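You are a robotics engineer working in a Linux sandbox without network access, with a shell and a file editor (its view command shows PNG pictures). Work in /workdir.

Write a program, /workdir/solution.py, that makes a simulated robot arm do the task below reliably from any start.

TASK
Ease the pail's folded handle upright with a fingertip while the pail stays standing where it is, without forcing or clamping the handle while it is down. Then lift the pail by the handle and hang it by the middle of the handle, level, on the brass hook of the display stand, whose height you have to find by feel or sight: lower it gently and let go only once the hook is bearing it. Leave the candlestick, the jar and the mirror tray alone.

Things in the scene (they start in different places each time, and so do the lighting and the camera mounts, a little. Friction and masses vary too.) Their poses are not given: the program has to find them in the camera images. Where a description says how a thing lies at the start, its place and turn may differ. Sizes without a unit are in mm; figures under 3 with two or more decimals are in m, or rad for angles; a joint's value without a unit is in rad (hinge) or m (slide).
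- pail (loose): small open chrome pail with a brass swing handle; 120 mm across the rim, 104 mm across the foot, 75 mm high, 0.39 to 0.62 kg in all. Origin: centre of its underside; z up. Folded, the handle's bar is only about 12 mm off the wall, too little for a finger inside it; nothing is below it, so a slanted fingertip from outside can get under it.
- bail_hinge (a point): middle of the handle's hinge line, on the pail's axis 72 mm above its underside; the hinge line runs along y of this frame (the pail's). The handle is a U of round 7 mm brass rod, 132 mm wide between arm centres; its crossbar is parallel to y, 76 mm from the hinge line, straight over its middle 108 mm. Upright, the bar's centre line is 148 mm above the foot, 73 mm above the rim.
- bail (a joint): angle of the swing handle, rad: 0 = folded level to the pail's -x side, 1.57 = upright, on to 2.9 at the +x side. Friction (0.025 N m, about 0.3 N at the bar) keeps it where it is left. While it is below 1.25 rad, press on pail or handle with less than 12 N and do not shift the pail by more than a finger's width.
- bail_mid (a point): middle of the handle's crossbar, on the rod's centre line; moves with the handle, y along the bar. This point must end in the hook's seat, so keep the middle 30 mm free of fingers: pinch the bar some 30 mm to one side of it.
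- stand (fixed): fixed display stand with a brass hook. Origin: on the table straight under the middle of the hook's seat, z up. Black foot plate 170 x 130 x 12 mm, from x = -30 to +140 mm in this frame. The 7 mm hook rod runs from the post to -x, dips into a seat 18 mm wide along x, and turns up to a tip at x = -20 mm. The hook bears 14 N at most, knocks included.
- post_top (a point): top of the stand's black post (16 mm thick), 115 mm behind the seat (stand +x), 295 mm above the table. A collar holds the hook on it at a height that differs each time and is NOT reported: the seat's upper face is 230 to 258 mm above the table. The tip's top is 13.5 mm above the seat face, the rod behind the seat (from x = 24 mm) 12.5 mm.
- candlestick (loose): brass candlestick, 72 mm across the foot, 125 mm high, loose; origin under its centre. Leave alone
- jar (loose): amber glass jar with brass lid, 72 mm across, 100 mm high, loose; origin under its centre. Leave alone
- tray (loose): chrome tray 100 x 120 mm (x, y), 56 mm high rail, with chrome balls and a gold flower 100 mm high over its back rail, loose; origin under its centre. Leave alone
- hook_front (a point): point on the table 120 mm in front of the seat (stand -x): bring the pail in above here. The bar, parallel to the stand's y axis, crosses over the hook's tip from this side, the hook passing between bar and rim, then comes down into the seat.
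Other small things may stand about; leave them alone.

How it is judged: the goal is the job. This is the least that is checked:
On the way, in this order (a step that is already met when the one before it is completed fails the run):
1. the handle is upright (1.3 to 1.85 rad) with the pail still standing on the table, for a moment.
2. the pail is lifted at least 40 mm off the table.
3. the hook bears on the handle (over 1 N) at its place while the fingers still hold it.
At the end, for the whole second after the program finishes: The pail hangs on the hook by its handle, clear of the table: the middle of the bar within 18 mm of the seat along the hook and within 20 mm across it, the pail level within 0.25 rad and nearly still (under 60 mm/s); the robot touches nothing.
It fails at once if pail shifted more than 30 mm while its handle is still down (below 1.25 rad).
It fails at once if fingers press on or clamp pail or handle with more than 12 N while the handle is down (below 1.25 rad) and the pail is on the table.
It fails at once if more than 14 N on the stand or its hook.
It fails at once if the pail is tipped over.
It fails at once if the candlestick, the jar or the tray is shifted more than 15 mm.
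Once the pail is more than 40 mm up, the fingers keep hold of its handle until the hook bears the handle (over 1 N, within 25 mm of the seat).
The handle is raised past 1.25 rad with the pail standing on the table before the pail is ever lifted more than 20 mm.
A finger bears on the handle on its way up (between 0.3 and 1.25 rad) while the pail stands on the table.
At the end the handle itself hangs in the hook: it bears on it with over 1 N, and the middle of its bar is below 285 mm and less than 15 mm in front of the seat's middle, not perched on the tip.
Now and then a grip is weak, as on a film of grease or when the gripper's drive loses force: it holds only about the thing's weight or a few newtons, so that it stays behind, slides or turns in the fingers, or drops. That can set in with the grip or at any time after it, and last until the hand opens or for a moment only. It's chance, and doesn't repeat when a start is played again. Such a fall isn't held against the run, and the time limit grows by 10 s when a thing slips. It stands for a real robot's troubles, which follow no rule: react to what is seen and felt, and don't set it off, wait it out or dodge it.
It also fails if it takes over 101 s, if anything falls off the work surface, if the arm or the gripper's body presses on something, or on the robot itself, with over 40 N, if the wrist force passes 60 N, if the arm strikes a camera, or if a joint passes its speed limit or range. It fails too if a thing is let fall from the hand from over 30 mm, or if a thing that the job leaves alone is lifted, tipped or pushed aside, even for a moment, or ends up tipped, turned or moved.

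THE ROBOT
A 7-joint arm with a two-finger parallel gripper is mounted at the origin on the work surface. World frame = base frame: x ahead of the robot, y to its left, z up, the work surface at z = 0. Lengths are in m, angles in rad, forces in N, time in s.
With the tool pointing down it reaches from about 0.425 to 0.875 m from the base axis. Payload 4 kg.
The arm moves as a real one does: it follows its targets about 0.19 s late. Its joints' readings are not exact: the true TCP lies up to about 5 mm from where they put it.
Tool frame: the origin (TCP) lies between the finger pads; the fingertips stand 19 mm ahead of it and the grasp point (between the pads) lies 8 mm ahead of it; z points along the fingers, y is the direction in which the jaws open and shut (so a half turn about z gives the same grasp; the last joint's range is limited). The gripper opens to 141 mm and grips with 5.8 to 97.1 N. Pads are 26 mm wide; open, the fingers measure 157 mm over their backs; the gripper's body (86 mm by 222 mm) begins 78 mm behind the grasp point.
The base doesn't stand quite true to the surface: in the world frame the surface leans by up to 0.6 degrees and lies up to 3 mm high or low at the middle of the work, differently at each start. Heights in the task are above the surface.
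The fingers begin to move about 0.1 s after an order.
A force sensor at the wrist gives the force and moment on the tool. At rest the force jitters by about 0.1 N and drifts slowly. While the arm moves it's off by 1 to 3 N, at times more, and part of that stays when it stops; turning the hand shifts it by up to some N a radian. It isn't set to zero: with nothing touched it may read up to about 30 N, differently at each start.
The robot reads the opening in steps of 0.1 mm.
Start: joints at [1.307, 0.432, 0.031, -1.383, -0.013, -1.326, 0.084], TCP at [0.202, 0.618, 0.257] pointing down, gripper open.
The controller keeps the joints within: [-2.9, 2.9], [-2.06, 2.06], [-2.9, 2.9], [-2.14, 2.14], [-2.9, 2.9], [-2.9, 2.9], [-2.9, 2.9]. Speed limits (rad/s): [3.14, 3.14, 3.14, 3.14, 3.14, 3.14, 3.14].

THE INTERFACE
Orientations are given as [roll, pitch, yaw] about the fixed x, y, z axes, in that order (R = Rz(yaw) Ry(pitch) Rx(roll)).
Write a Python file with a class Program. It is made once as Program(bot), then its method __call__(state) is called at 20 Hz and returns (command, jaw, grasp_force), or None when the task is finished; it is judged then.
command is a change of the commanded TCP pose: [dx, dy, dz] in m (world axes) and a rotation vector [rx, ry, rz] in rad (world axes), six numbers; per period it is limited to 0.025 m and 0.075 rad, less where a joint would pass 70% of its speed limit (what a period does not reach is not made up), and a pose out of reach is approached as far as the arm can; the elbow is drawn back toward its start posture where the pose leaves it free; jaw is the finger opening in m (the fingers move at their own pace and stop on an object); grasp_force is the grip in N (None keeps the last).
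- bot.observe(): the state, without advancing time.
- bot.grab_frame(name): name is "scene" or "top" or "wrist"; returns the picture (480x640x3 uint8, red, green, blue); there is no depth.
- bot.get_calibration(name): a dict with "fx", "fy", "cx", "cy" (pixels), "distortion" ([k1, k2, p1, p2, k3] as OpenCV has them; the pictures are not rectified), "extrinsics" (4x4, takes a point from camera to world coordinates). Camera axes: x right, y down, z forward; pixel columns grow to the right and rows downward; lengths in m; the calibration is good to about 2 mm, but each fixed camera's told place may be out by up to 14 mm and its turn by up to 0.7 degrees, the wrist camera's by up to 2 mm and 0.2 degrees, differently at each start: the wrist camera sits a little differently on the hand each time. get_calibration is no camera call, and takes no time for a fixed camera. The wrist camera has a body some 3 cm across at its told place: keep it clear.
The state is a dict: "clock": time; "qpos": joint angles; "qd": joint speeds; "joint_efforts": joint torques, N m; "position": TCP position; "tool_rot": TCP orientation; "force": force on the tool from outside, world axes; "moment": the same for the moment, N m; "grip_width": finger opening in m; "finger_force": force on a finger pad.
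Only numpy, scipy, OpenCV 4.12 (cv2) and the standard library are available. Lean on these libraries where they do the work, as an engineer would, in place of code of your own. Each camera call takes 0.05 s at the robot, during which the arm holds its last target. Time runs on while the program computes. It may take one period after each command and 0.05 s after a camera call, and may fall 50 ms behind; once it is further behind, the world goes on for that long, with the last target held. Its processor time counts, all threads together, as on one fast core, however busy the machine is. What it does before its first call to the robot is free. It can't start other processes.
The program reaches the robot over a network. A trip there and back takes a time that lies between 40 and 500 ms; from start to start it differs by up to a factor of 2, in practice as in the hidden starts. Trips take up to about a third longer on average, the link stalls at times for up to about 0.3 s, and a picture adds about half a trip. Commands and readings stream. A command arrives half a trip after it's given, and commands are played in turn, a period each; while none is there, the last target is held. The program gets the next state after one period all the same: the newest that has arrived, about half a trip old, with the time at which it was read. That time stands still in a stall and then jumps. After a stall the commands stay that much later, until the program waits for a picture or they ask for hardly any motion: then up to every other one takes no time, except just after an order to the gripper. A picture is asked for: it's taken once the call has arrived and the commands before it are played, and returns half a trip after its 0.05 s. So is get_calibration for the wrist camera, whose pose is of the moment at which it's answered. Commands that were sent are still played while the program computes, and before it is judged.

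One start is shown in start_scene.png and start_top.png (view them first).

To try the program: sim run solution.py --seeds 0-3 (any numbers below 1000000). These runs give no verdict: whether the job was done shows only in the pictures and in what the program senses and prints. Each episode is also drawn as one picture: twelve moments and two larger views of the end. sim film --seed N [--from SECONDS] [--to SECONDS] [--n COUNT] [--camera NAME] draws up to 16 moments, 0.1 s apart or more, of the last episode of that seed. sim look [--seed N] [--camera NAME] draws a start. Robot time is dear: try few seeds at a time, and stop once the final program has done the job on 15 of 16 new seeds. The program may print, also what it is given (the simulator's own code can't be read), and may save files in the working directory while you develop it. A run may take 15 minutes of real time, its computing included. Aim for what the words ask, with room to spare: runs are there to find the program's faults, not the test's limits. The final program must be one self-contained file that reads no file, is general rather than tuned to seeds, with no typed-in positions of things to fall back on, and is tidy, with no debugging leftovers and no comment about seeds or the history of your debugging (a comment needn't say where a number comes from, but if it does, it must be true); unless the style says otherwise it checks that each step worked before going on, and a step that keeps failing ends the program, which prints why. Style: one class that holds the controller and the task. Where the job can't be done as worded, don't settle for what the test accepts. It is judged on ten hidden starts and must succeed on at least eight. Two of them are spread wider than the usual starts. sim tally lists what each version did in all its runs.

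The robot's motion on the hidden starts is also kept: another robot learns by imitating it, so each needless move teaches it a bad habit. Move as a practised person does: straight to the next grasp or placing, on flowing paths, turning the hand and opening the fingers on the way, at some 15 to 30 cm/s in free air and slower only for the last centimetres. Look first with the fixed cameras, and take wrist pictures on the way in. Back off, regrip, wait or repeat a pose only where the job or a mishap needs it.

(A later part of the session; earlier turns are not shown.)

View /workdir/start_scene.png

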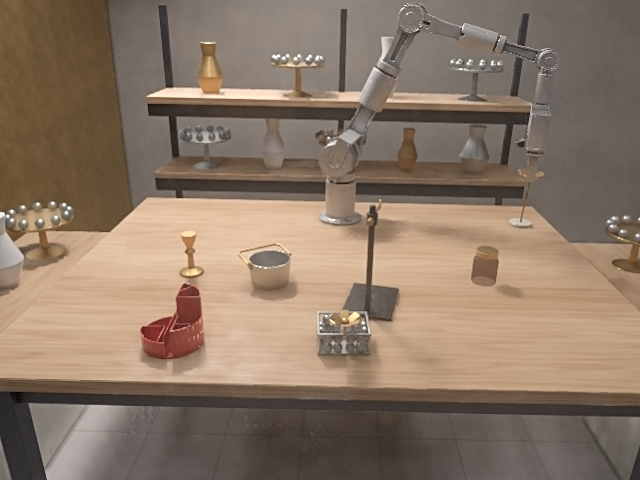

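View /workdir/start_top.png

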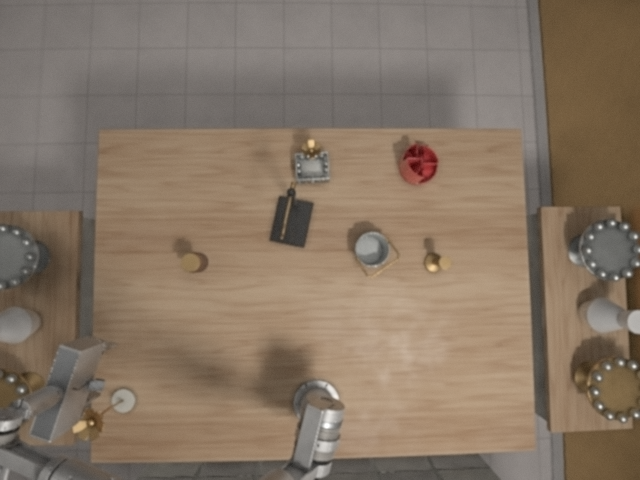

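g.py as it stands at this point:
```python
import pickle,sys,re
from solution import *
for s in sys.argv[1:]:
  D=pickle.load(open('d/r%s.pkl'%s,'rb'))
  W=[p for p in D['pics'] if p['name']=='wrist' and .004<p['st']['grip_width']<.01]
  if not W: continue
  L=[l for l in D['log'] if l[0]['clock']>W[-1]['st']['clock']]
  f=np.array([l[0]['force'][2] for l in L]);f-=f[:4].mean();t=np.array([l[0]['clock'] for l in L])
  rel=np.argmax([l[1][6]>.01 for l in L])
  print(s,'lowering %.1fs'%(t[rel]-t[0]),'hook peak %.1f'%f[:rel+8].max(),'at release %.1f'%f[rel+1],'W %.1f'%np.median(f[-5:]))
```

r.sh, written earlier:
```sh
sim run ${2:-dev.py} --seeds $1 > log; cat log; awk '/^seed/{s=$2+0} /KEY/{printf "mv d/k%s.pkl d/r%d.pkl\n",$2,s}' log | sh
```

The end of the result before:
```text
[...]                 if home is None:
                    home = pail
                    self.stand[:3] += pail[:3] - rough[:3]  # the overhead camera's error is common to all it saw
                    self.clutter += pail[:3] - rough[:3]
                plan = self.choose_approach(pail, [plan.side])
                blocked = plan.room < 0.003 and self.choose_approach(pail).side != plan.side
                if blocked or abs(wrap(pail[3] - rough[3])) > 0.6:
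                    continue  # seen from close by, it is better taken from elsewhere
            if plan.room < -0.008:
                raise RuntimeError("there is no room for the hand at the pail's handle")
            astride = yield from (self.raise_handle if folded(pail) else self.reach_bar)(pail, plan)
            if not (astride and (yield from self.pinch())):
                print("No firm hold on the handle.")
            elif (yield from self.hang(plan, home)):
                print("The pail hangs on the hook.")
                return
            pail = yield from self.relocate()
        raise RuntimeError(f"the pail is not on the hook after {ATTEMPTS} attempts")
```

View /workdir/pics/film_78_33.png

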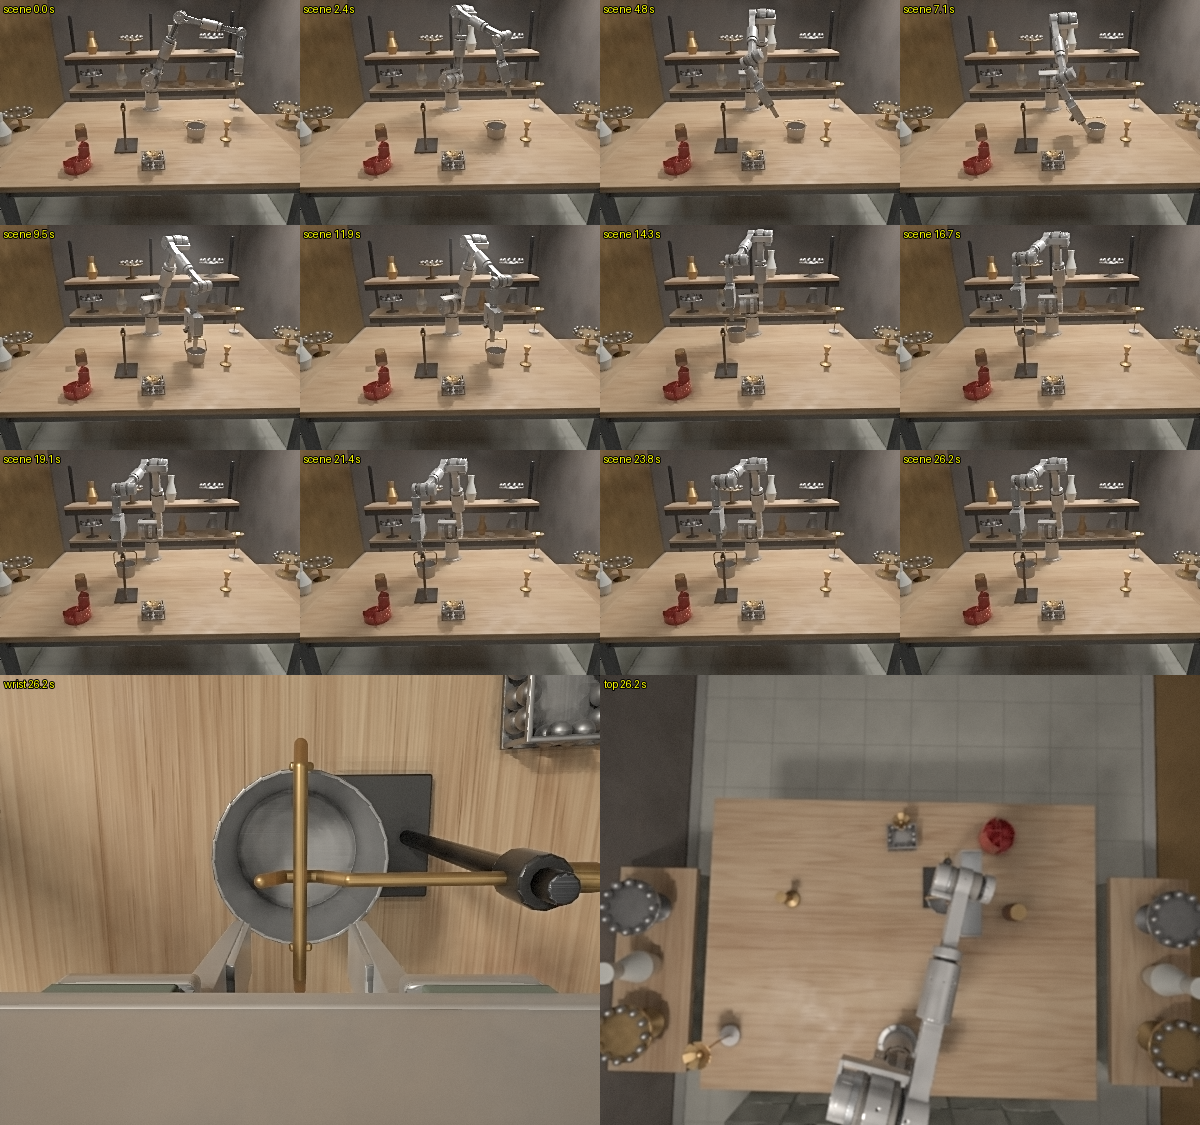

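```bash
cd /workdir && md5sum solution.py && sim run solution.py --seeds 100-107 | tee final_a.log
```

```text
ebf784ac77f2c92eb18d9eddce25bf3e  solution.py
seed 100: ran (24.24 s, 0.27 s of it while the program computed)
  peaks (forces smoothed over 0.04 s; joint_speed as a share of its limit): {'wrist_N': 5.21, 'joint_speed': 0.28}
  printed:
    The pail hangs on the hook.
seed 101: ran (25.09 s, 0.29 s of it while the program computed)
  peaks (forces smoothed over 0.04 s; joint_speed as a share of its limit): {'wrist_N': 4.96, 'joint_speed': 0.39}
  printed:
    The pail hangs on the hook.
seed 102: ran (27.31 s, 0.29 s of it while the program computed)
  peaks (forces smoothed over 0.04 s; joint_speed as a share of its limit): {'wrist_N': 4.99, 'joint_speed': 0.42}
  printed:
    The pail hangs on the hook.
seed 103: ran (26.12 s, 0.28 s of it while the program computed)
  peaks (forces smoothed over 0.04 s; joint_speed as a share of its limit): {'wrist_N': 6.05, 'joint_speed': 0.36}
  printed:
    The pail hangs on the hook.
seed 104: ran (29.73 s, 0.26 s of it while the program computed)
  peaks (forces smoothed over 0.04 s; joint_speed as a share of its limit): {'wrist_N': 16.22, 'joint_speed': 0.38}
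  printed:
    Steadying the pail.
    The pail hangs on the hook.
seed 105: ran (25.97 s, 0.28 s of it while the program computed)
  peaks (forces smoothed over 0.04 s; joint_speed as a share of its limit): {'wrist_N': 5.35, 'joint_speed': 0.36}
  printed:
    The pail hangs on the hook.
seed 106: ran (25.19 s, 0.28 s of it while the program computed)
  peaks (forces smoothed over 0.04 s; joint_speed as a share of its limit): {'wrist_N': 4.71, 'joint_speed': 0.34}
  printed:
    The pail hangs on the hook.
seed 107: ran (27.12 s, 0.26 s of it while the program computed)
  peaks (forces smoothed over 0.04 s; joint_speed as a share of its limit): {'wrist_N': 5.47, 'joint_speed': 0.26}
  printed:
    The pail hangs on the hook.
seed 100 drawn, picture: /workdir/pics/film_86_100.png
seed 101 drawn, picture: /workdir/pics/film_86_101.png
seed 102 drawn, picture: /workdir/pics/film_86_102.png
seed 103 drawn, picture: /workdir/pics/film_86_103.png
seed 104 drawn, picture: /workdir/pics/film_86_104.png
seed 105 drawn, picture: /workdir/pics/film_86_105.png
seed 106 drawn, picture: /workdir/pics/film_86_106.png
seed 107 drawn, picture: /workdir/pics/film_86_107.png
8 run
```

View /workdir/pics/film_86_104.png

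```bash
cd /workdir && sim film --seed 104 --from 15 --to 29 --n 16 --camera wrist; cat dev.py; cat lg.py
```

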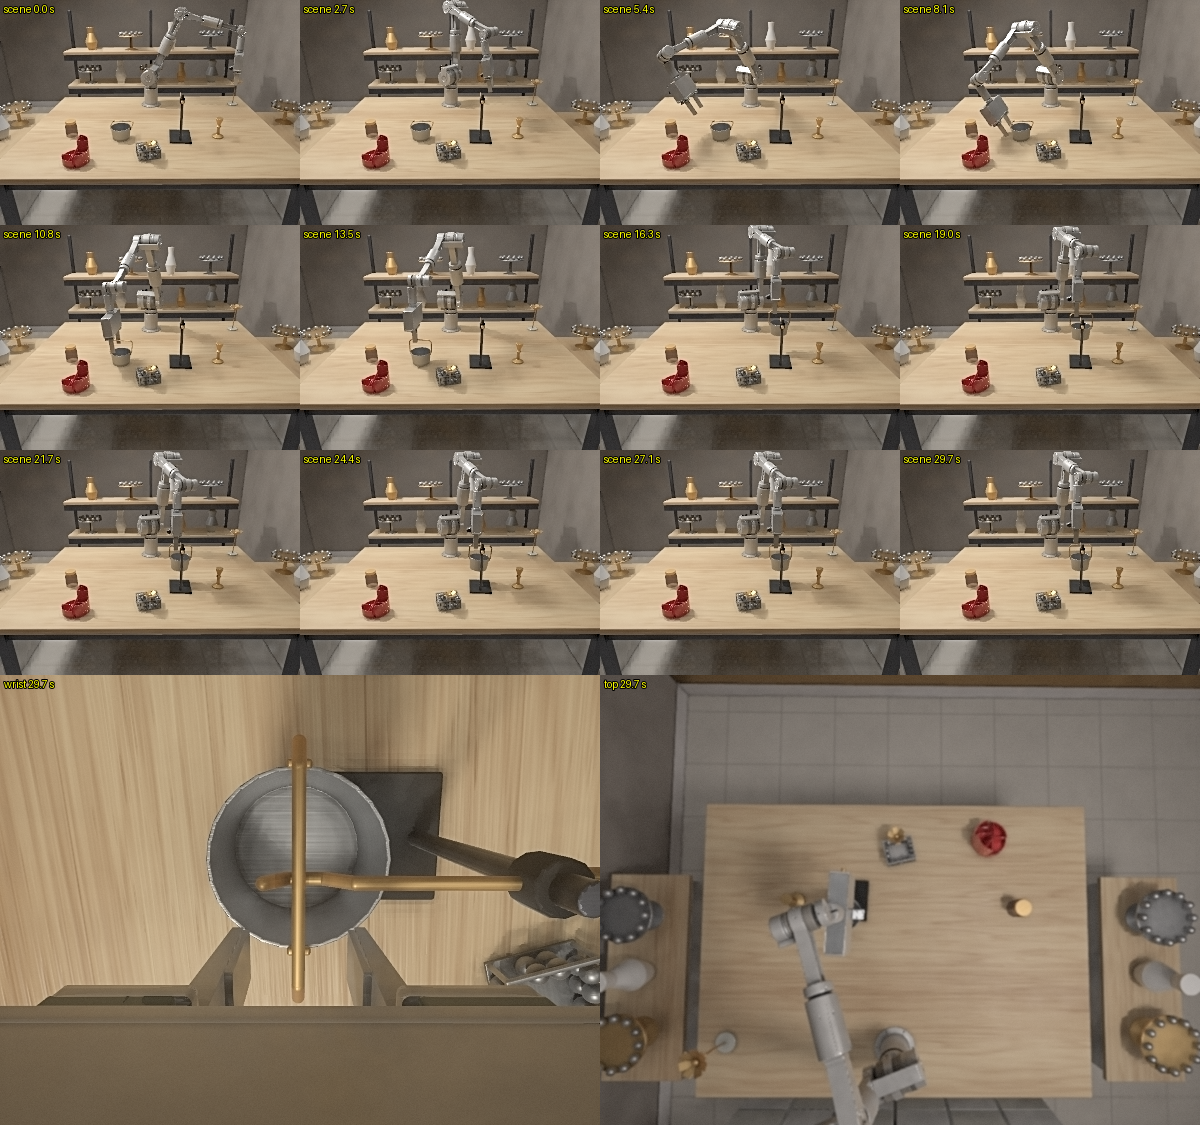

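```text
picture: /workdir/pics/part_2_104.png
exec(open('/workdir/solution.py').read())
import pickle
np.set_printoptions(precision=4,suppress=True,linewidth=170)
Base=Program
class Bot:
    def __init__(s,b): s.b=b; s.pics=[]
    def observe(s): return s.b.observe()
    def get_calibration(s,n): return s.b.get_calibration(n)
    def grab_frame(s,n):
        im=s.b.grab_frame(n); s.pics.append(dict(name=n,im=im,st=s.b.observe(),cal=s.b.get_calibration(n) if n!='wrist' else None,aim=s.p.aim.copy(),stand=np.array(getattr(s.p,'stand',0)))); return im
class Program(Base):
    def __init__(s,bot):
        b=Bot(bot); b.p=s; PR.append(s); s.log=[]; Base.__init__(s,b)
    def rot(s): return matrix(s.aim[:3],s.aim[3:6])[:3,:3]
    def __call__(s,st):
        if not s.log: s.key='%06d'%(abs(st['force'][0])*1e5%1e6); print('KEY',s.key)
        r=None
        try: r=Base.__call__(s,st); return r
        finally:
            s.log.append((dict(st),s.aim.copy(),s.squeeze))
            if r is None: pickle.dump(dict(log=s.log,pics=s.bot.pics,wrist=s.wrist,mount=s.mount),open('/workdir/d/k%s.pkl'%s.key,'wb'))

def spy(name):
    f=globals()[name]
    def g(*a,**k):
        r=f(*a,**k)
        if name=='fit_edges': SH.append(np.round(r[1],2))
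        elif name=='find_rim': print('  rim',None if r is None else (r-a[1])@PR[0].rot()*1e3,*SH); SH.clear()
        else: print(' ',name,r,*SH); SH.clear()
        return r
    globals()[name]=g
SH=[];PR=[]
for n in ('fit_edges','find_pail','find_stand','find_seat','find_rim'): spy(n)
def spym(name,gen=True):
    f=getattr(Base,name)
    def g(s,*a,**k):
        r=yield from f(s,*a,**k)
        print('%.2f'%s.state['clock'],name,r if name!='inspect' else '',s.state['position'],'Fz %.1f'%(s.state['force'][2]-getattr(s,'resting_force',0))); return r
    def h(s,*a,**k):
        r=f(s,*a,**k); print(' ',name,r if name!='bar_in_hand' or r is None else (r-s.aim[:3])@matrix(s.aim[:3],s.aim[3:6])[:3,:3]*1e3,*SH); SH.clear(); return r
    setattr(Base,name,g if gen else h)
for n in('inspect','raise_handle','reach_bar','pinch','bring_to_hook','lower_onto_hook','put_back','relocate','withdraw','steady'): spym(n)
for n in('choose_approach','bar_in_hand','survey'): spym(n,False)

lh=Base.leave_hanging
def lh2(s,seated):
    r=yield from lh(s,seated)
    if r:
        e=s.seat[:3]+(ROD_R-BAR_Z)*UP;V=[s.snap() for i in range(8)]
        O=np.array([(fit_edges(v,lambda p:[(p+RIM,v.warm,0)],e,np.full(3,.01),(30,12,5,2.5))[0]-e)@s.rot()*1e3 for v in V]);SH.clear()
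        print('SWING mean',O.mean(0).round(1),'ptp',np.ptp(O,axis=0).round(1))
    return r
Base.leave_hanging=lh2
import pickle,sys,numpy as np,cv2
np.set_printoptions(precision=2,suppress=True,linewidth=190)
D=pickle.load(open('d/r%s.pkl'%sys.argv[1],'rb'));a,b,n=map(float,sys.argv[2:5])
f0=D['log'][0][0]['force'];m0=D['log'][0][0]['moment']
for s,aim,sq in D['log'][::int(n)]:
    if a<=s['clock']<=b: print('%.2f'%s['clock'],s['position']*1e3,(aim[:3]-s['position'])*1e3,'F',s['force']-f0,'M',s['moment']-m0,'w%.1f ff%.1f'%(s['grip_width']*1e3,s['finger_force']),sq)
P=[p['im'] for p in D['pics'][1:]]
while len(P)%3:P.append(P[0]*0)
cv2.imwrite('a.png',np.vstack([np.hstack(P[i:i+3]) for i in range(0,len(P),3)])[...,::-1])
```

View /workdir/pics/part_2_104.png

```bash
cd /workdir && sh r.sh 104; python3 g.py 104; python3 lg.py 104 17 30 2
```

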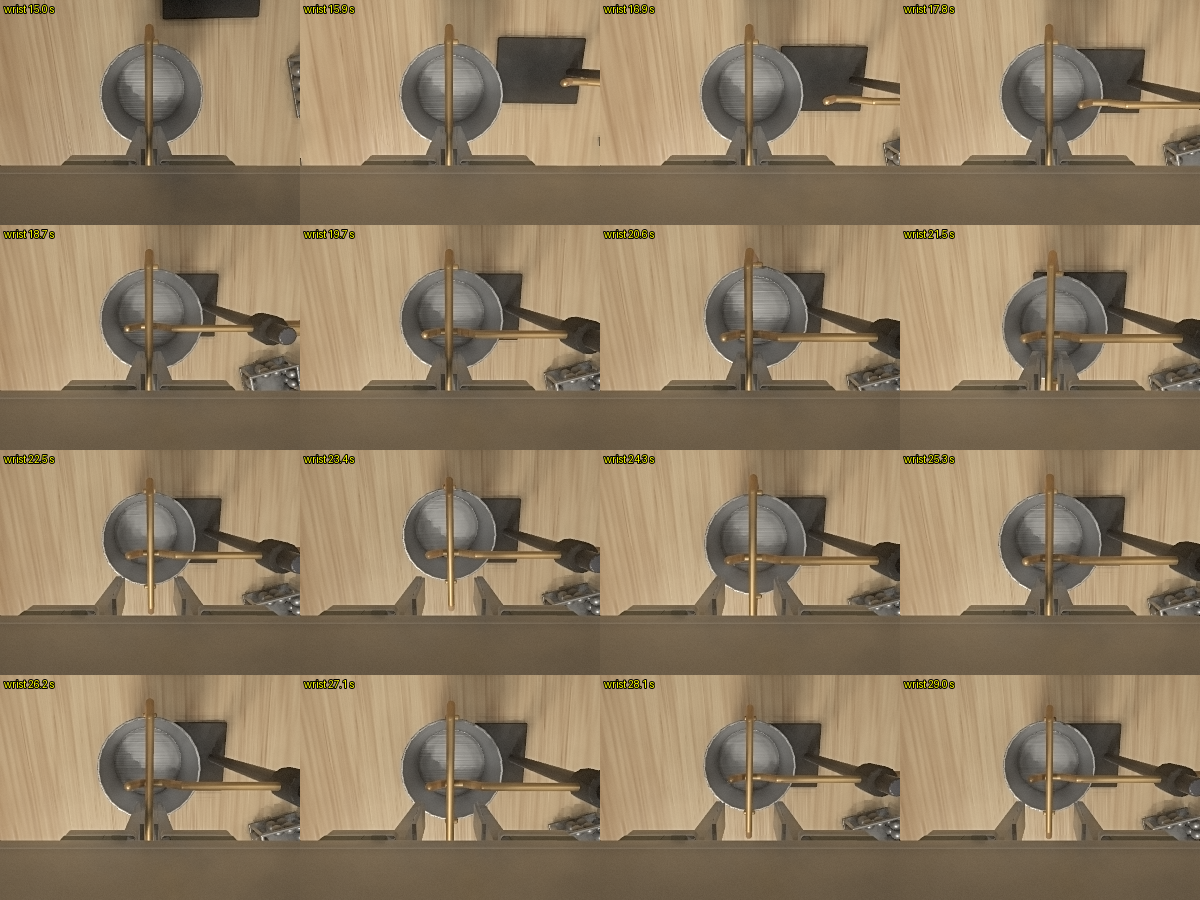

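```text
seed 104: ran (32.34 s, 0.45 s of it while the program computed)
  peaks (forces smoothed over 0.04 s; joint_speed as a share of its limit): {'wrist_N': 4.78, 'joint_speed': 0.38}
  printed:
    KEY 162414
      survey [ 0.589  -0.173   0.     -0.0916  0.16  ]
      choose_approach namespace(side=-1, yaw=np.float64(1.4792036732050926), slant=0.52, roll=0, skew=0, grip_slant=np.float64(0.0), room=np.float64(0.07055491885937556), cost=np.float64(-0.12778176692947968))
      find_pail [ 0.5968 -0.1867 -0.0034 -0.1142  0.1282] [0.96 1.  ]
    6.33 inspect  [ 0.5803 -0.3222  0.1839] Fz 0.0
      choose_approach namespace(side=-1, yaw=np.float64(1.4565804072485138), slant=0.52, roll=0, skew=0, grip_slant=np.float64(0.0), room=np.float64(0.0722536274113228), cost=np.float64(-0.12981091810722123))
    11.95 raise_handle True [ 0.5932 -0.2163  0.1437] Fz -0.2
    12.90 pinch True [ 0.5934 -0.2169  0.1496] Fz 0.3
      rim [ 0.1172  1.6031 -1.0039] [0.79]
      bar_in_hand [30.1172 -0.9414  3.9961] [1.]
      find_stand [ 0.5426  0.177   0.2524 -0.0549] [0.93] [0.91 0.57 0.89]
    18.25 bring_to_hook True [0.5314 0.1479 0.2949] Fz 0.1
      rim [ 0.3179  1.9222 -0.7379] [0.82]
      bar_in_hand [30.3179 -0.962   4.2621] [1.]
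      find_seat None [0.85 1.   0.33]
    26.19 lower_onto_hook True [0.542  0.1466 0.2564] Fz 4.1
      rim [0.0288 0.683  3.2082] [0.85]
      rim [-0.5874  2.1995  3.2847] [0.89]
      rim [-0.2298  2.2388  3.1361] [0.89]
    29.12 withdraw (array([0.5443, 0.1766, 0.1047]), np.True_) [0.5419 0.1466 0.3023] Fz 0.0
    SWING mean [-0.2  1.5  3.3] ptp [0.6 1.6 0.4]
    The pail hangs on the hook.
seed 104 drawn, picture: /workdir/pics/film_87_104.png
1 run
104 lowering 7.8s hook peak 5.3 at release 4.3 W 4.0
17.04 [450.3  147.05 285.88] [ 0.19 -0.11  0.07] F [ 0.33  0.39 -3.99] M [-0.07  0.   -0.03] w5.7 ff70.0 70.0
17.14 [450.52 147.28 285.87] [ 3.35 -0.35  0.47] F [-0.14  0.6  -4.04] M [-0.07  0.01 -0.02] w5.7 ff70.0 70.0
17.25 [450.64 147.49 285.84] [10.77 -0.56  1.36] F [-0.08  0.68 -4.04] M [-0.08  0.01 -0.03] w5.7 ff70.0 70.0
17.35 [451.35 147.6  285.9 ] [20.4  -0.68  2.49] F [-0.13  0.72 -4.11] M [-0.08  0.06 -0.03] w5.7 ff70.0 70.0
17.44 [454.04 147.83 286.18] [28.64 -0.92  3.47] F [-0.87  0.33 -3.79] M [-0.1   0.12 -0.01] w5.7 ff70.0 70.0
17.55 [460.73 148.2  286.95] [32.88 -1.3   3.96] F [ 0.4   0.14 -4.31] M [-0.11  0.05 -0.03] w5.7 ff70.0 70.0
17.65 [468.95 148.9  287.9 ] [35.59 -2.01  4.25] F [-0.52  0.94 -5.31] M [-0.07  0.06 -0.02] w5.7 ff70.0 70.0
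17.75 [478.86 149.16 289.  ] [36.61 -2.28  4.4 ] F [ 0.35  1.39 -5.11] M [-0.07  0.03 -0.03] w5.7 ff70.0 70.0
17.85 [489.36 149.1  290.16] [36.87 -2.23  4.49] F [-0.6   0.73 -4.26] M [-0.1  -0.   -0.02] w5.7 ff70.0 70.0
17.95 [500.26 148.68 291.42] [35.01 -1.82  4.26] F [-0.7   0.73 -3.92] M [-0.1   0.03 -0.03] w5.7 ff70.0 70.0
18.04 [510.32 148.29 292.59] [30.18 -1.43  3.69] F [ 1.31  0.38 -4.61] M [-0.1  -0.   -0.03] w5.7 ff70.0 70.0
18.15 [521.94 148.04 293.92] [20.1  -1.18  2.54] F [-1.54  0.62 -4.24] M [-0.1  -0.02 -0.01] w5.7 ff70.0 70.0
18.25 [531.36 147.88 294.93] [10.77 -1.03  1.54] F [-0.58  0.8  -3.92] M [-0.1  -0.05 -0.02] w5.7 ff70.0 70.0
18.33 [537.65 147.94 295.53] [ 4.48 -1.09  0.94] F [ 0.28  0.45 -3.72] M [-0.08 -0.06 -0.03] w5.7 ff70.0 70.0
18.45 [541.99 147.53 296.1 ] [ 0.14 -0.67  0.37] F [ 0.16  0.14 -3.73] M [-0.13 -0.09 -0.03] w5.7 ff70.0 70.0
18.55 [542.79 146.88 296.26] [-0.66 -0.02  0.21] F [ 0.09  0.35 -4.34] M [-0.09  0.   -0.01] w5.7 ff70.0 70.0
18.65 [542.21 146.17 296.41] [-0.08  0.69  0.06] F [ 0.75  0.57 -4.09] M [-0.11 -0.02 -0.03] w5.7 ff70.0 70.0
18.72 [542.12 146.05 296.42] [0.02 0.8  0.05] F [ 0.25  0.51 -4.03] M [-0.11  0.03 -0.01] w5.7 ff70.0 70.0
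19.08 [542.6  147.37 296.44] [-0.14 -0.15 -0.69] F [-0.24  0.85 -4.31] M [-0.07  0.01 -0.01] w5.7 ff70.0 70.0
19.18 [542.75 147.5  296.42] [-0.36 -0.37 -4.16] F [-0.09  0.77 -3.97] M [-0.08 -0.02 -0.02] w5.7 ff70.0 70.0
19.27 [542.85 147.57 296.36] [ -0.61  -0.59 -10.42] F [-0.1   0.67 -3.99] M [-0.09  0.03 -0.03] w5.7 ff70.0 70.0
19.38 [543.3  147.71 296.14] [ -1.21  -0.91 -16.86] F [-0.53  0.59 -3.97] M [-0.09  0.04 -0.02] w5.7 ff70.0 70.0
19.48 [545.04 148.27 295.06] [ -3.06  -1.58 -20.32] F [ 0.03  0.86 -2.95] M [-0.05 -0.03 -0.01] w5.7 ff70.0 70.0
19.59 [545.   148.22 289.82] [ -3.05  -1.57 -16.54] F [ 0.78  0.9  -3.88] M [-0.08 -0.04 -0.04] w5.7 ff70.0 70.0
19.68 [543.78 147.73 284.56] [ -1.9   -1.12 -11.51] F [-0.83  0.33 -4.  ] M [-0.11  0.06 -0.02] w5.7 ff70.0 70.0
19.79 [542.91 147.34 278.09] [-1.12 -0.79 -5.35] F [-0.28  0.1  -3.86] M [-0.09  0.05 -0.  ] w5.7 ff70.0 70.0
19.89 [542.73 147.2  275.12] [-1.01 -0.7  -2.67] F [-0.2   0.23 -4.46] M [-0.1  -0.   -0.04] w5.7 ff70.0 70.0
19.99 [542.63 147.12 273.84] [-0.97 -0.65 -1.7 ] F [-0.23  0.5  -3.97] M [-0.1   0.01 -0.03] w5.7 ff70.0 70.0
20.09 [542.52 147.05 273.21] [-0.91 -0.62 -1.36] F [ 0.14  0.45 -3.94] M [-0.08  0.02 -0.02] w5.7 ff70.0 70.0
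20.18 [542.42 146.99 272.79] [-0.85 -0.58 -1.25] F [ 0.05  0.37 -3.84] M [-0.1   0.   -0.02] w5.7 ff70.0 70.0
20.27 [542.33 146.94 272.44] [-0.79 -0.56 -1.19] F [-0.06  0.79 -3.69] M [-0.09  0.01 -0.02] w5.7 ff70.0 70.0
20.38 [542.25 146.89 272.09] [-0.73 -0.54 -1.14] F [ 0.17  0.84 -3.83] M [-0.07  0.   -0.03] w5.7 ff70.0 70.0
20.49 [542.18 146.85 271.7 ] [-0.68 -0.51 -1.05] F [ 0.29  0.67 -3.67] M [-0.09  0.01 -0.02] w5.7 ff70.0 70.0
20.59 [542.13 146.82 271.38] [-0.65 -0.5  -1.03] F [ 0.01  0.63 -3.67] M [-0.09 -0.01 -0.03] w5.7 ff70.0 70.0
20.68 [542.1 146.8 271.1] [-0.63 -0.49 -1.05] F [-0.14  0.53 -3.65] M [-0.11  0.01 -0.01] w5.7 ff70.0 70.0
20.77 [542.07 146.78 270.82] [-0.62 -0.48 -1.07] F [ 0.1   0.67 -3.77] M [-0.1   0.01 -0.01] w5.7 ff70.0 70.0
20.88 [542.05 146.76 270.49] [-0.61 -0.47 -1.04] F [ 0.04  0.48 -3.75] M [-0.11  0.01 -0.02] w5.7 ff70.0 70.0
20.99 [542.03 146.74 270.16] [-0.59 -0.46 -1.01] F [ 0.18  0.51 -3.83] M [-0.08 -0.   -0.03] w5.7 ff70.0 70.0
21.09 [542.02 146.74 269.86] [-0.59 -0.46 -1.01] F [ 0.15  0.46 -3.7 ] M [-0.08  0.01 -0.02] w5.7 ff70.0 70.0
21.18 [542.01 146.73 269.58] [-0.58 -0.45 -1.04] F [ 0.15  0.68 -3.71] M [-0.09  0.01 -0.02] w5.7 ff70.0 70.0
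21.24 [542.01 146.72 269.41] [-0.58 -0.45 -1.16] F [ 0.14  0.62 -3.74] M [-0.08  0.   -0.03] w5.7 ff70.0 70.0
21.39 [541.99 146.71 268.98] [-0.57 -0.44 -0.88] F [-0.07  0.75 -3.75] M [-0.07  0.01 -0.02] w5.7 ff70.0 70.0
21.48 [541.98 146.7  268.72] [-0.57 -0.44 -0.92] F [-0.17  0.66 -4.01] M [-0.08  0.01 -0.02] w5.7 ff70.0 70.0
21.58 [541.98 146.7  268.51] [-0.57 -0.44 -1.01] F [-0.07  0.76 -3.85] M [-0.08  0.01 -0.02] w5.7 ff70.0 70.0
21.69 [541.98 146.69 268.3 ] [-0.57 -0.44 -1.1 ] F [ 0.01  0.46 -3.72] M [-0.08  0.01 -0.  ] w5.7 ff70.0 70.0
21.79 [541.98 146.69 268.07] [-0.57 -0.44 -1.17] F [ 0.25  0.46 -3.73] M [-0.08  0.   -0.01] w5.7 ff70.0 70.0
21.88 [541.98 146.68 267.85] [-0.57 -0.43 -1.25] F [ 0.27  0.48 -3.75] M [-0.07  0.01 -0.02] w5.7 ff70.0 70.0
21.99 [541.97 146.68 267.51] [-0.57 -0.44 -1.21] F [ 0.07  0.61 -3.72] M [-0.09  0.01 -0.02] w5.7 ff70.0 70.0
22.07 [541.97 146.68 267.26] [-0.57 -0.44 -1.26] F [-0.09  0.38 -3.58] M [-0.1  -0.01 -0.01] w5.7 ff70.0 70.0
22.18 [541.97 146.68 266.93] [-0.57 -0.44 -1.23] F [ 0.06  0.45 -3.61] M [-0.09  0.01 -0.02] w5.7 ff70.0 70.0
22.29 [541.97 146.67 266.61] [-0.57 -0.44 -1.21] F [-0.06  0.51 -3.76] M [-0.1   0.02 -0.02] w5.7 ff70.0 70.0
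22.38 [541.96 146.67 266.33] [-0.56 -0.43 -1.23] F [-0.05  0.68 -3.44] M [-0.11  0.   -0.02] w5.7 ff70.0 70.0
22.48 [541.96 146.67 266.04] [-0.56 -0.43 -1.24] F [-0.1   0.6  -3.71] M [-0.08 -0.   -0.02] w5.7 ff70.0 70.0
22.58 [541.96 146.66 265.74] [-0.56 -0.43 -1.24] F [-0.2   0.55 -3.73] M [-0.09  0.03 -0.03] w5.7 ff70.0 70.0
22.69 [541.96 146.66 265.41] [-0.56 -0.43 -1.21] F [ 0.08  0.41 -3.44] M [-0.11  0.01 -0.03] w5.7 ff70.0 70.0
22.78 [541.95 146.66 265.13] [-0.56 -0.43 -1.23] F [-0.01  0.38 -3.65] M [-0.1   0.02 -0.03] w5.7 ff70.0 70.0
22.88 [541.95 146.66 264.83] [-0.56 -0.43 -1.23] F [-0.18  0.56 -3.56] M [-0.08  0.01 -0.03] w5.7 ff70.0 70.0
22.98 [541.95 146.66 264.53] [-0.56 -0.43 -1.23] F [-0.03  0.51 -3.53] M [-0.1   0.01 -0.02] w5.7 ff70.0 70.0
23.09 [541.95 146.66 264.21] [-0.56 -0.43 -1.21] F [ 0.07  0.63 -3.7 ] M [-0.09  0.02 -0.03] w5.7 ff70.0 70.0
23.18 [541.95 146.66 263.94] [-0.56 -0.43 -1.24] F [ 0.07  0.47 -3.53] M [-0.09  0.   -0.03] w5.7 ff70.0 70.0
23.28 [541.95 146.66 263.63] [-0.56 -0.43 -1.23] F [ 0.07  0.51 -3.44] M [-0.09  0.   -0.01] w5.7 ff70.0 70.0
23.39 [541.95 146.65 263.31] [-0.56 -0.42 -1.21] F [-0.15  0.55 -3.7 ] M [-0.09  0.   -0.03] w5.7 ff70.0 70.0
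23.48 [541.95 146.65 263.03] [-0.56 -0.42 -1.24] F [-0.1   0.62 -3.63] M [-0.1   0.01 -0.04] w5.7 ff70.0 70.0
23.57 [541.95 146.65 262.78] [-0.56 -0.42 -1.28] F [-0.03  0.7  -3.81] M [-0.1   0.04 -0.02] w5.7 ff70.0 70.0
23.68 [541.95 146.66 262.43] [-0.55 -0.43 -1.24] F [ 0.01  0.44 -3.87] M [-0.09  0.02 -0.02] w5.7 ff70.0 70.0
23.79 [541.95 146.65 262.11] [-0.56 -0.42 -1.21] F [ 0.15  0.75 -3.69] M [-0.1   0.03 -0.03] w5.7 ff70.0 70.0
23.88 [541.95 146.66 261.83] [-0.56 -0.43 -1.24] F [-0.11  0.37 -3.54] M [-0.09  0.01 -0.03] w5.7 ff70.0 70.0
23.98 [541.95 146.65 261.53] [-0.56 -0.42 -1.23] F [-0.03  0.45 -3.6 ] M [-0.1  -0.01 -0.04] w5.7 ff70.0 70.0
24.07 [541.95 146.65 261.26] [-0.56 -0.42 -1.26] F [-0.    0.34 -3.78] M [-0.08 -0.   -0.03] w5.7 ff70.0 70.0
24.18 [541.95 146.65 260.93] [-0.56 -0.42 -1.24] F [-0.06  0.43 -3.71] M [-0.09 -0.   -0.03] w5.7 ff70.0 70.0
24.28 [541.94 146.65 260.63] [-0.55 -0.42 -1.23] F [-0.15  0.26 -3.62] M [-0.09 -0.01 -0.03] w5.7 ff70.0 70.0
24.39 [541.95 146.65 260.31] [-0.56 -0.42 -1.21] F [ 0.02  0.42 -3.58] M [-0.08  0.   -0.05] w5.7 ff70.0 70.0
24.48 [541.95 146.65 260.04] [-0.55 -0.42 -1.24] F [-0.06  0.48 -3.57] M [-0.09 -0.01 -0.02] w5.7 ff70.0 70.0
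24.57 [541.94 146.65 259.78] [-0.55 -0.42 -1.29] F [ 0.24  0.59 -3.61] M [-0.1   0.01  0.  ] w5.7 ff70.0 70.0
24.68 [541.95 146.65 259.44] [-0.55 -0.42 -1.24] F [ 0.16  0.32 -3.51] M [-0.1   0.01 -0.03] w5.7 ff70.0 70.0
24.78 [541.94 146.65 259.13] [-0.55 -0.42 -1.23] F [ 0.17  0.19 -3.65] M [-0.1   0.   -0.03] w5.7 ff70.0 70.0
24.89 [541.95 146.65 258.81] [-0.55 -0.42 -1.21] F [-0.02  0.42 -3.74] M [-0.1  -0.   -0.03] w5.7 ff70.0 70.0
24.99 [541.95 146.65 258.51] [-0.56 -0.42 -1.21] F [ 0.02  0.52 -3.58] M [-0.08  0.01 -0.02] w5.7 ff70.0 70.0
25.09 [541.94 146.65 258.21] [-0.55 -0.42 -1.21] F [-0.01  0.37 -3.69] M [-0.09  0.01 -0.01] w5.7 ff70.0 70.0
25.19 [541.95 146.65 257.91] [-0.56 -0.42 -1.22] F [ 0.02  0.38 -3.86] M [-0.08  0.03 -0.02] w5.7 ff70.0 70.0
25.27 [541.95 146.65 257.68] [-0.56 -0.42 -1.28] F [-0.16  0.52 -3.7 ] M [-0.09  0.01 -0.02] w5.7 ff70.0 70.0
25.39 [541.95 146.65 257.31] [-0.56 -0.42 -1.06] F [-0.27  0.73 -3.61] M [-0.08  0.02 -0.02] w5.7 ff70.0 70.0
25.48 [541.94 146.65 257.06] [-0.55 -0.42 -1.11] F [-0.05  0.75 -3.68] M [-0.07  0.01 -0.03] w5.7 ff70.0 70.0
25.57 [541.95 146.65 256.81] [-0.56 -0.42 -1.16] F [ 0.05  0.58 -3.4 ] M [-0.1   0.03 -0.02] w5.7 ff70.0 70.0
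25.69 [541.99 146.65 256.64] [-0.6  -0.42 -0.34] F [-0.36  0.76 -2.25] M [-0.06  0.1  -0.02] w5.7 ff70.0 70.0
25.79 [542.04 146.65 256.51] [-0.65 -0.42 -0.21] F [-0.71  0.7  -1.28] M [-0.05  0.14  0.01] w5.7 ff70.0 70.0
25.89 [542.05 146.64 256.37] [-0.66 -0.41 -0.07] F [-0.81  0.51  0.12] M [-0.02  0.24  0.01] w5.7 ff70.0 70.0
25.99 [542.05 146.65 256.35] [-0.67 -0.42 -0.05] F [-0.72  0.49  0.15] M [-0.    0.18  0.01] w5.7 ff70.0 70.0
26.07 [542.05 146.65 256.36] [-0.66 -0.42 -0.06] F [-0.63  0.48  0.13] M [0.01 0.17 0.01] w5.7 ff70.0 70.0
26.19 [542.04 146.65 256.36] [0. 0. 0.] F [-0.51  0.41  0.12] M [-0.01  0.14  0.  ] w5.7 ff70.0 70.0
26.28 [542.03 146.65 256.36] [ 0.01 -0.   -0.  ] F [-0.53  0.54 -0.05] M [-0.02  0.15 -0.  ] w5.7 ff70.0 70.0
26.39 [542.03 146.65 256.26] [ 0.01 -0.    0.09] F [-0.53  0.48  0.92] M [0.04 0.2  0.01] w5.7 ff70.0 70.0
26.49 [542.1  146.64 256.23] [-0.06  0.01  0.13] F [-0.16  0.67  0.97] M [ 0.06  0.02 -0.03] w6.7 ff8.5 70.0
26.59 [542.09 146.63 256.19] [-0.05  0.02  0.17] F [0.09 0.53 1.15] M [ 0.02  0.01 -0.01] w6.8 ff3.2 70.0
26.68 [542.08 146.61 256.16] [-0.04  0.04  0.2 ] F [-0.04  0.47  0.87] M [ 0.04  0.03 -0.01] w6.9 ff2.3 70.0
26.79 [542.05 146.58 256.11] [-0.02  0.07  0.24] F [0.08 0.28 0.49] M [-0.01  0.01 -0.  ] w6.9 ff1.2 70.0
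26.88 [542.04 146.57 256.08] [-0.    0.07  0.27] F [0.1  0.29 0.4 ] M [-0.02 -0.01 -0.02] w6.9 ff0.5 8.0
26.98 [542.03 146.6  256.07] [0.01 0.05 0.28] F [0.16 0.38 0.07] M [-0.01 -0.03 -0.02] w7.0 ff0.1 8.0
27.08 [541.99 146.7  256.06] [ 0.04 -0.05  0.3 ] F [0.19 0.61 0.05] M [ 0.02 -0.02 -0.02] w7.0 ff0.0 8.0
27.18 [541.96 146.77 256.05] [ 0.08 -0.12  0.31] F [0.13 0.52 0.05] M [ 0.02 -0.01 -0.  ] w10.2 ff0.0 8.0
27.28 [541.96 146.75 256.05] [ 0.08 -0.1   0.58] F [0.09 0.72 0.09] M [ 0.02  0.   -0.02] w22.5 ff0.0 8.0
27.38 [541.95 146.72 256.06] [ 0.09 -0.08  4.59] F [0.11 0.46 0.1 ] M [ 0.01  0.   -0.  ] w36.5 ff0.0 8.0
27.48 [541.95 146.7  256.07] [ 0.09 -0.05 15.56] F [0.14 0.54 0.15] M [ 0.02  0.   -0.01] w44.0 ff0.0 8.0
27.58 [541.88 146.65 256.08] [ 0.16 -0.   30.04] F [0.14 0.65 0.34] M [ 0.04 -0.03 -0.04] w44.9 ff0.0 8.0
27.68 [540.68 146.24 256.49] [ 1.36  0.41 40.96] F [ 0.25  0.77 -0.55] M [ 0.03 -0.   -0.02] w45.0 ff0.0 8.0
27.78 [540.67 146.31 261.42] [ 1.37  0.34 40.54] F [ 1.42  0.63 -1.76] M [ 0.05 -0.02 -0.01] w45.0 ff0.0 8.0
27.89 [541.56 146.61 274.3 ] [ 0.48  0.04 28.11] F [ 0.43  0.46 -1.34] M [ 0.05 -0.02 -0.03] w45.0 ff0.0 8.0
27.99 [542.09 146.75 287.25] [-0.06 -0.1  15.15] F [-0.38  1.05  0.33] M [ 0.02 -0.01 -0.03] w45.0 ff0.0 8.0
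28.09 [542.15 147.11 295.99] [-0.12 -0.46  6.41] F [ 0.55 -0.3   0.9 ] M [ 0.04 -0.01 -0.03] w45.0 ff0.0 8.0
28.19 [541.99 146.96 299.9 ] [ 0.05 -0.31  2.5 ] F [-0.22  0.61  0.13] M [ 0.03 -0.02 -0.03] w45.0 ff0.0 8.0
28.26 [541.85 146.86 300.93] [ 0.18 -0.21  1.47] F [-0.29  0.6   0.2 ] M [ 0.01 -0.01 -0.03] w45.0 ff0.0 8.0
28.38 [541.78 146.71 301.7 ] [ 0.25 -0.06  0.7 ] F [-0.07  0.72 -0.06] M [ 0.03  0.   -0.03] w45.0 ff0.0 8.0
```

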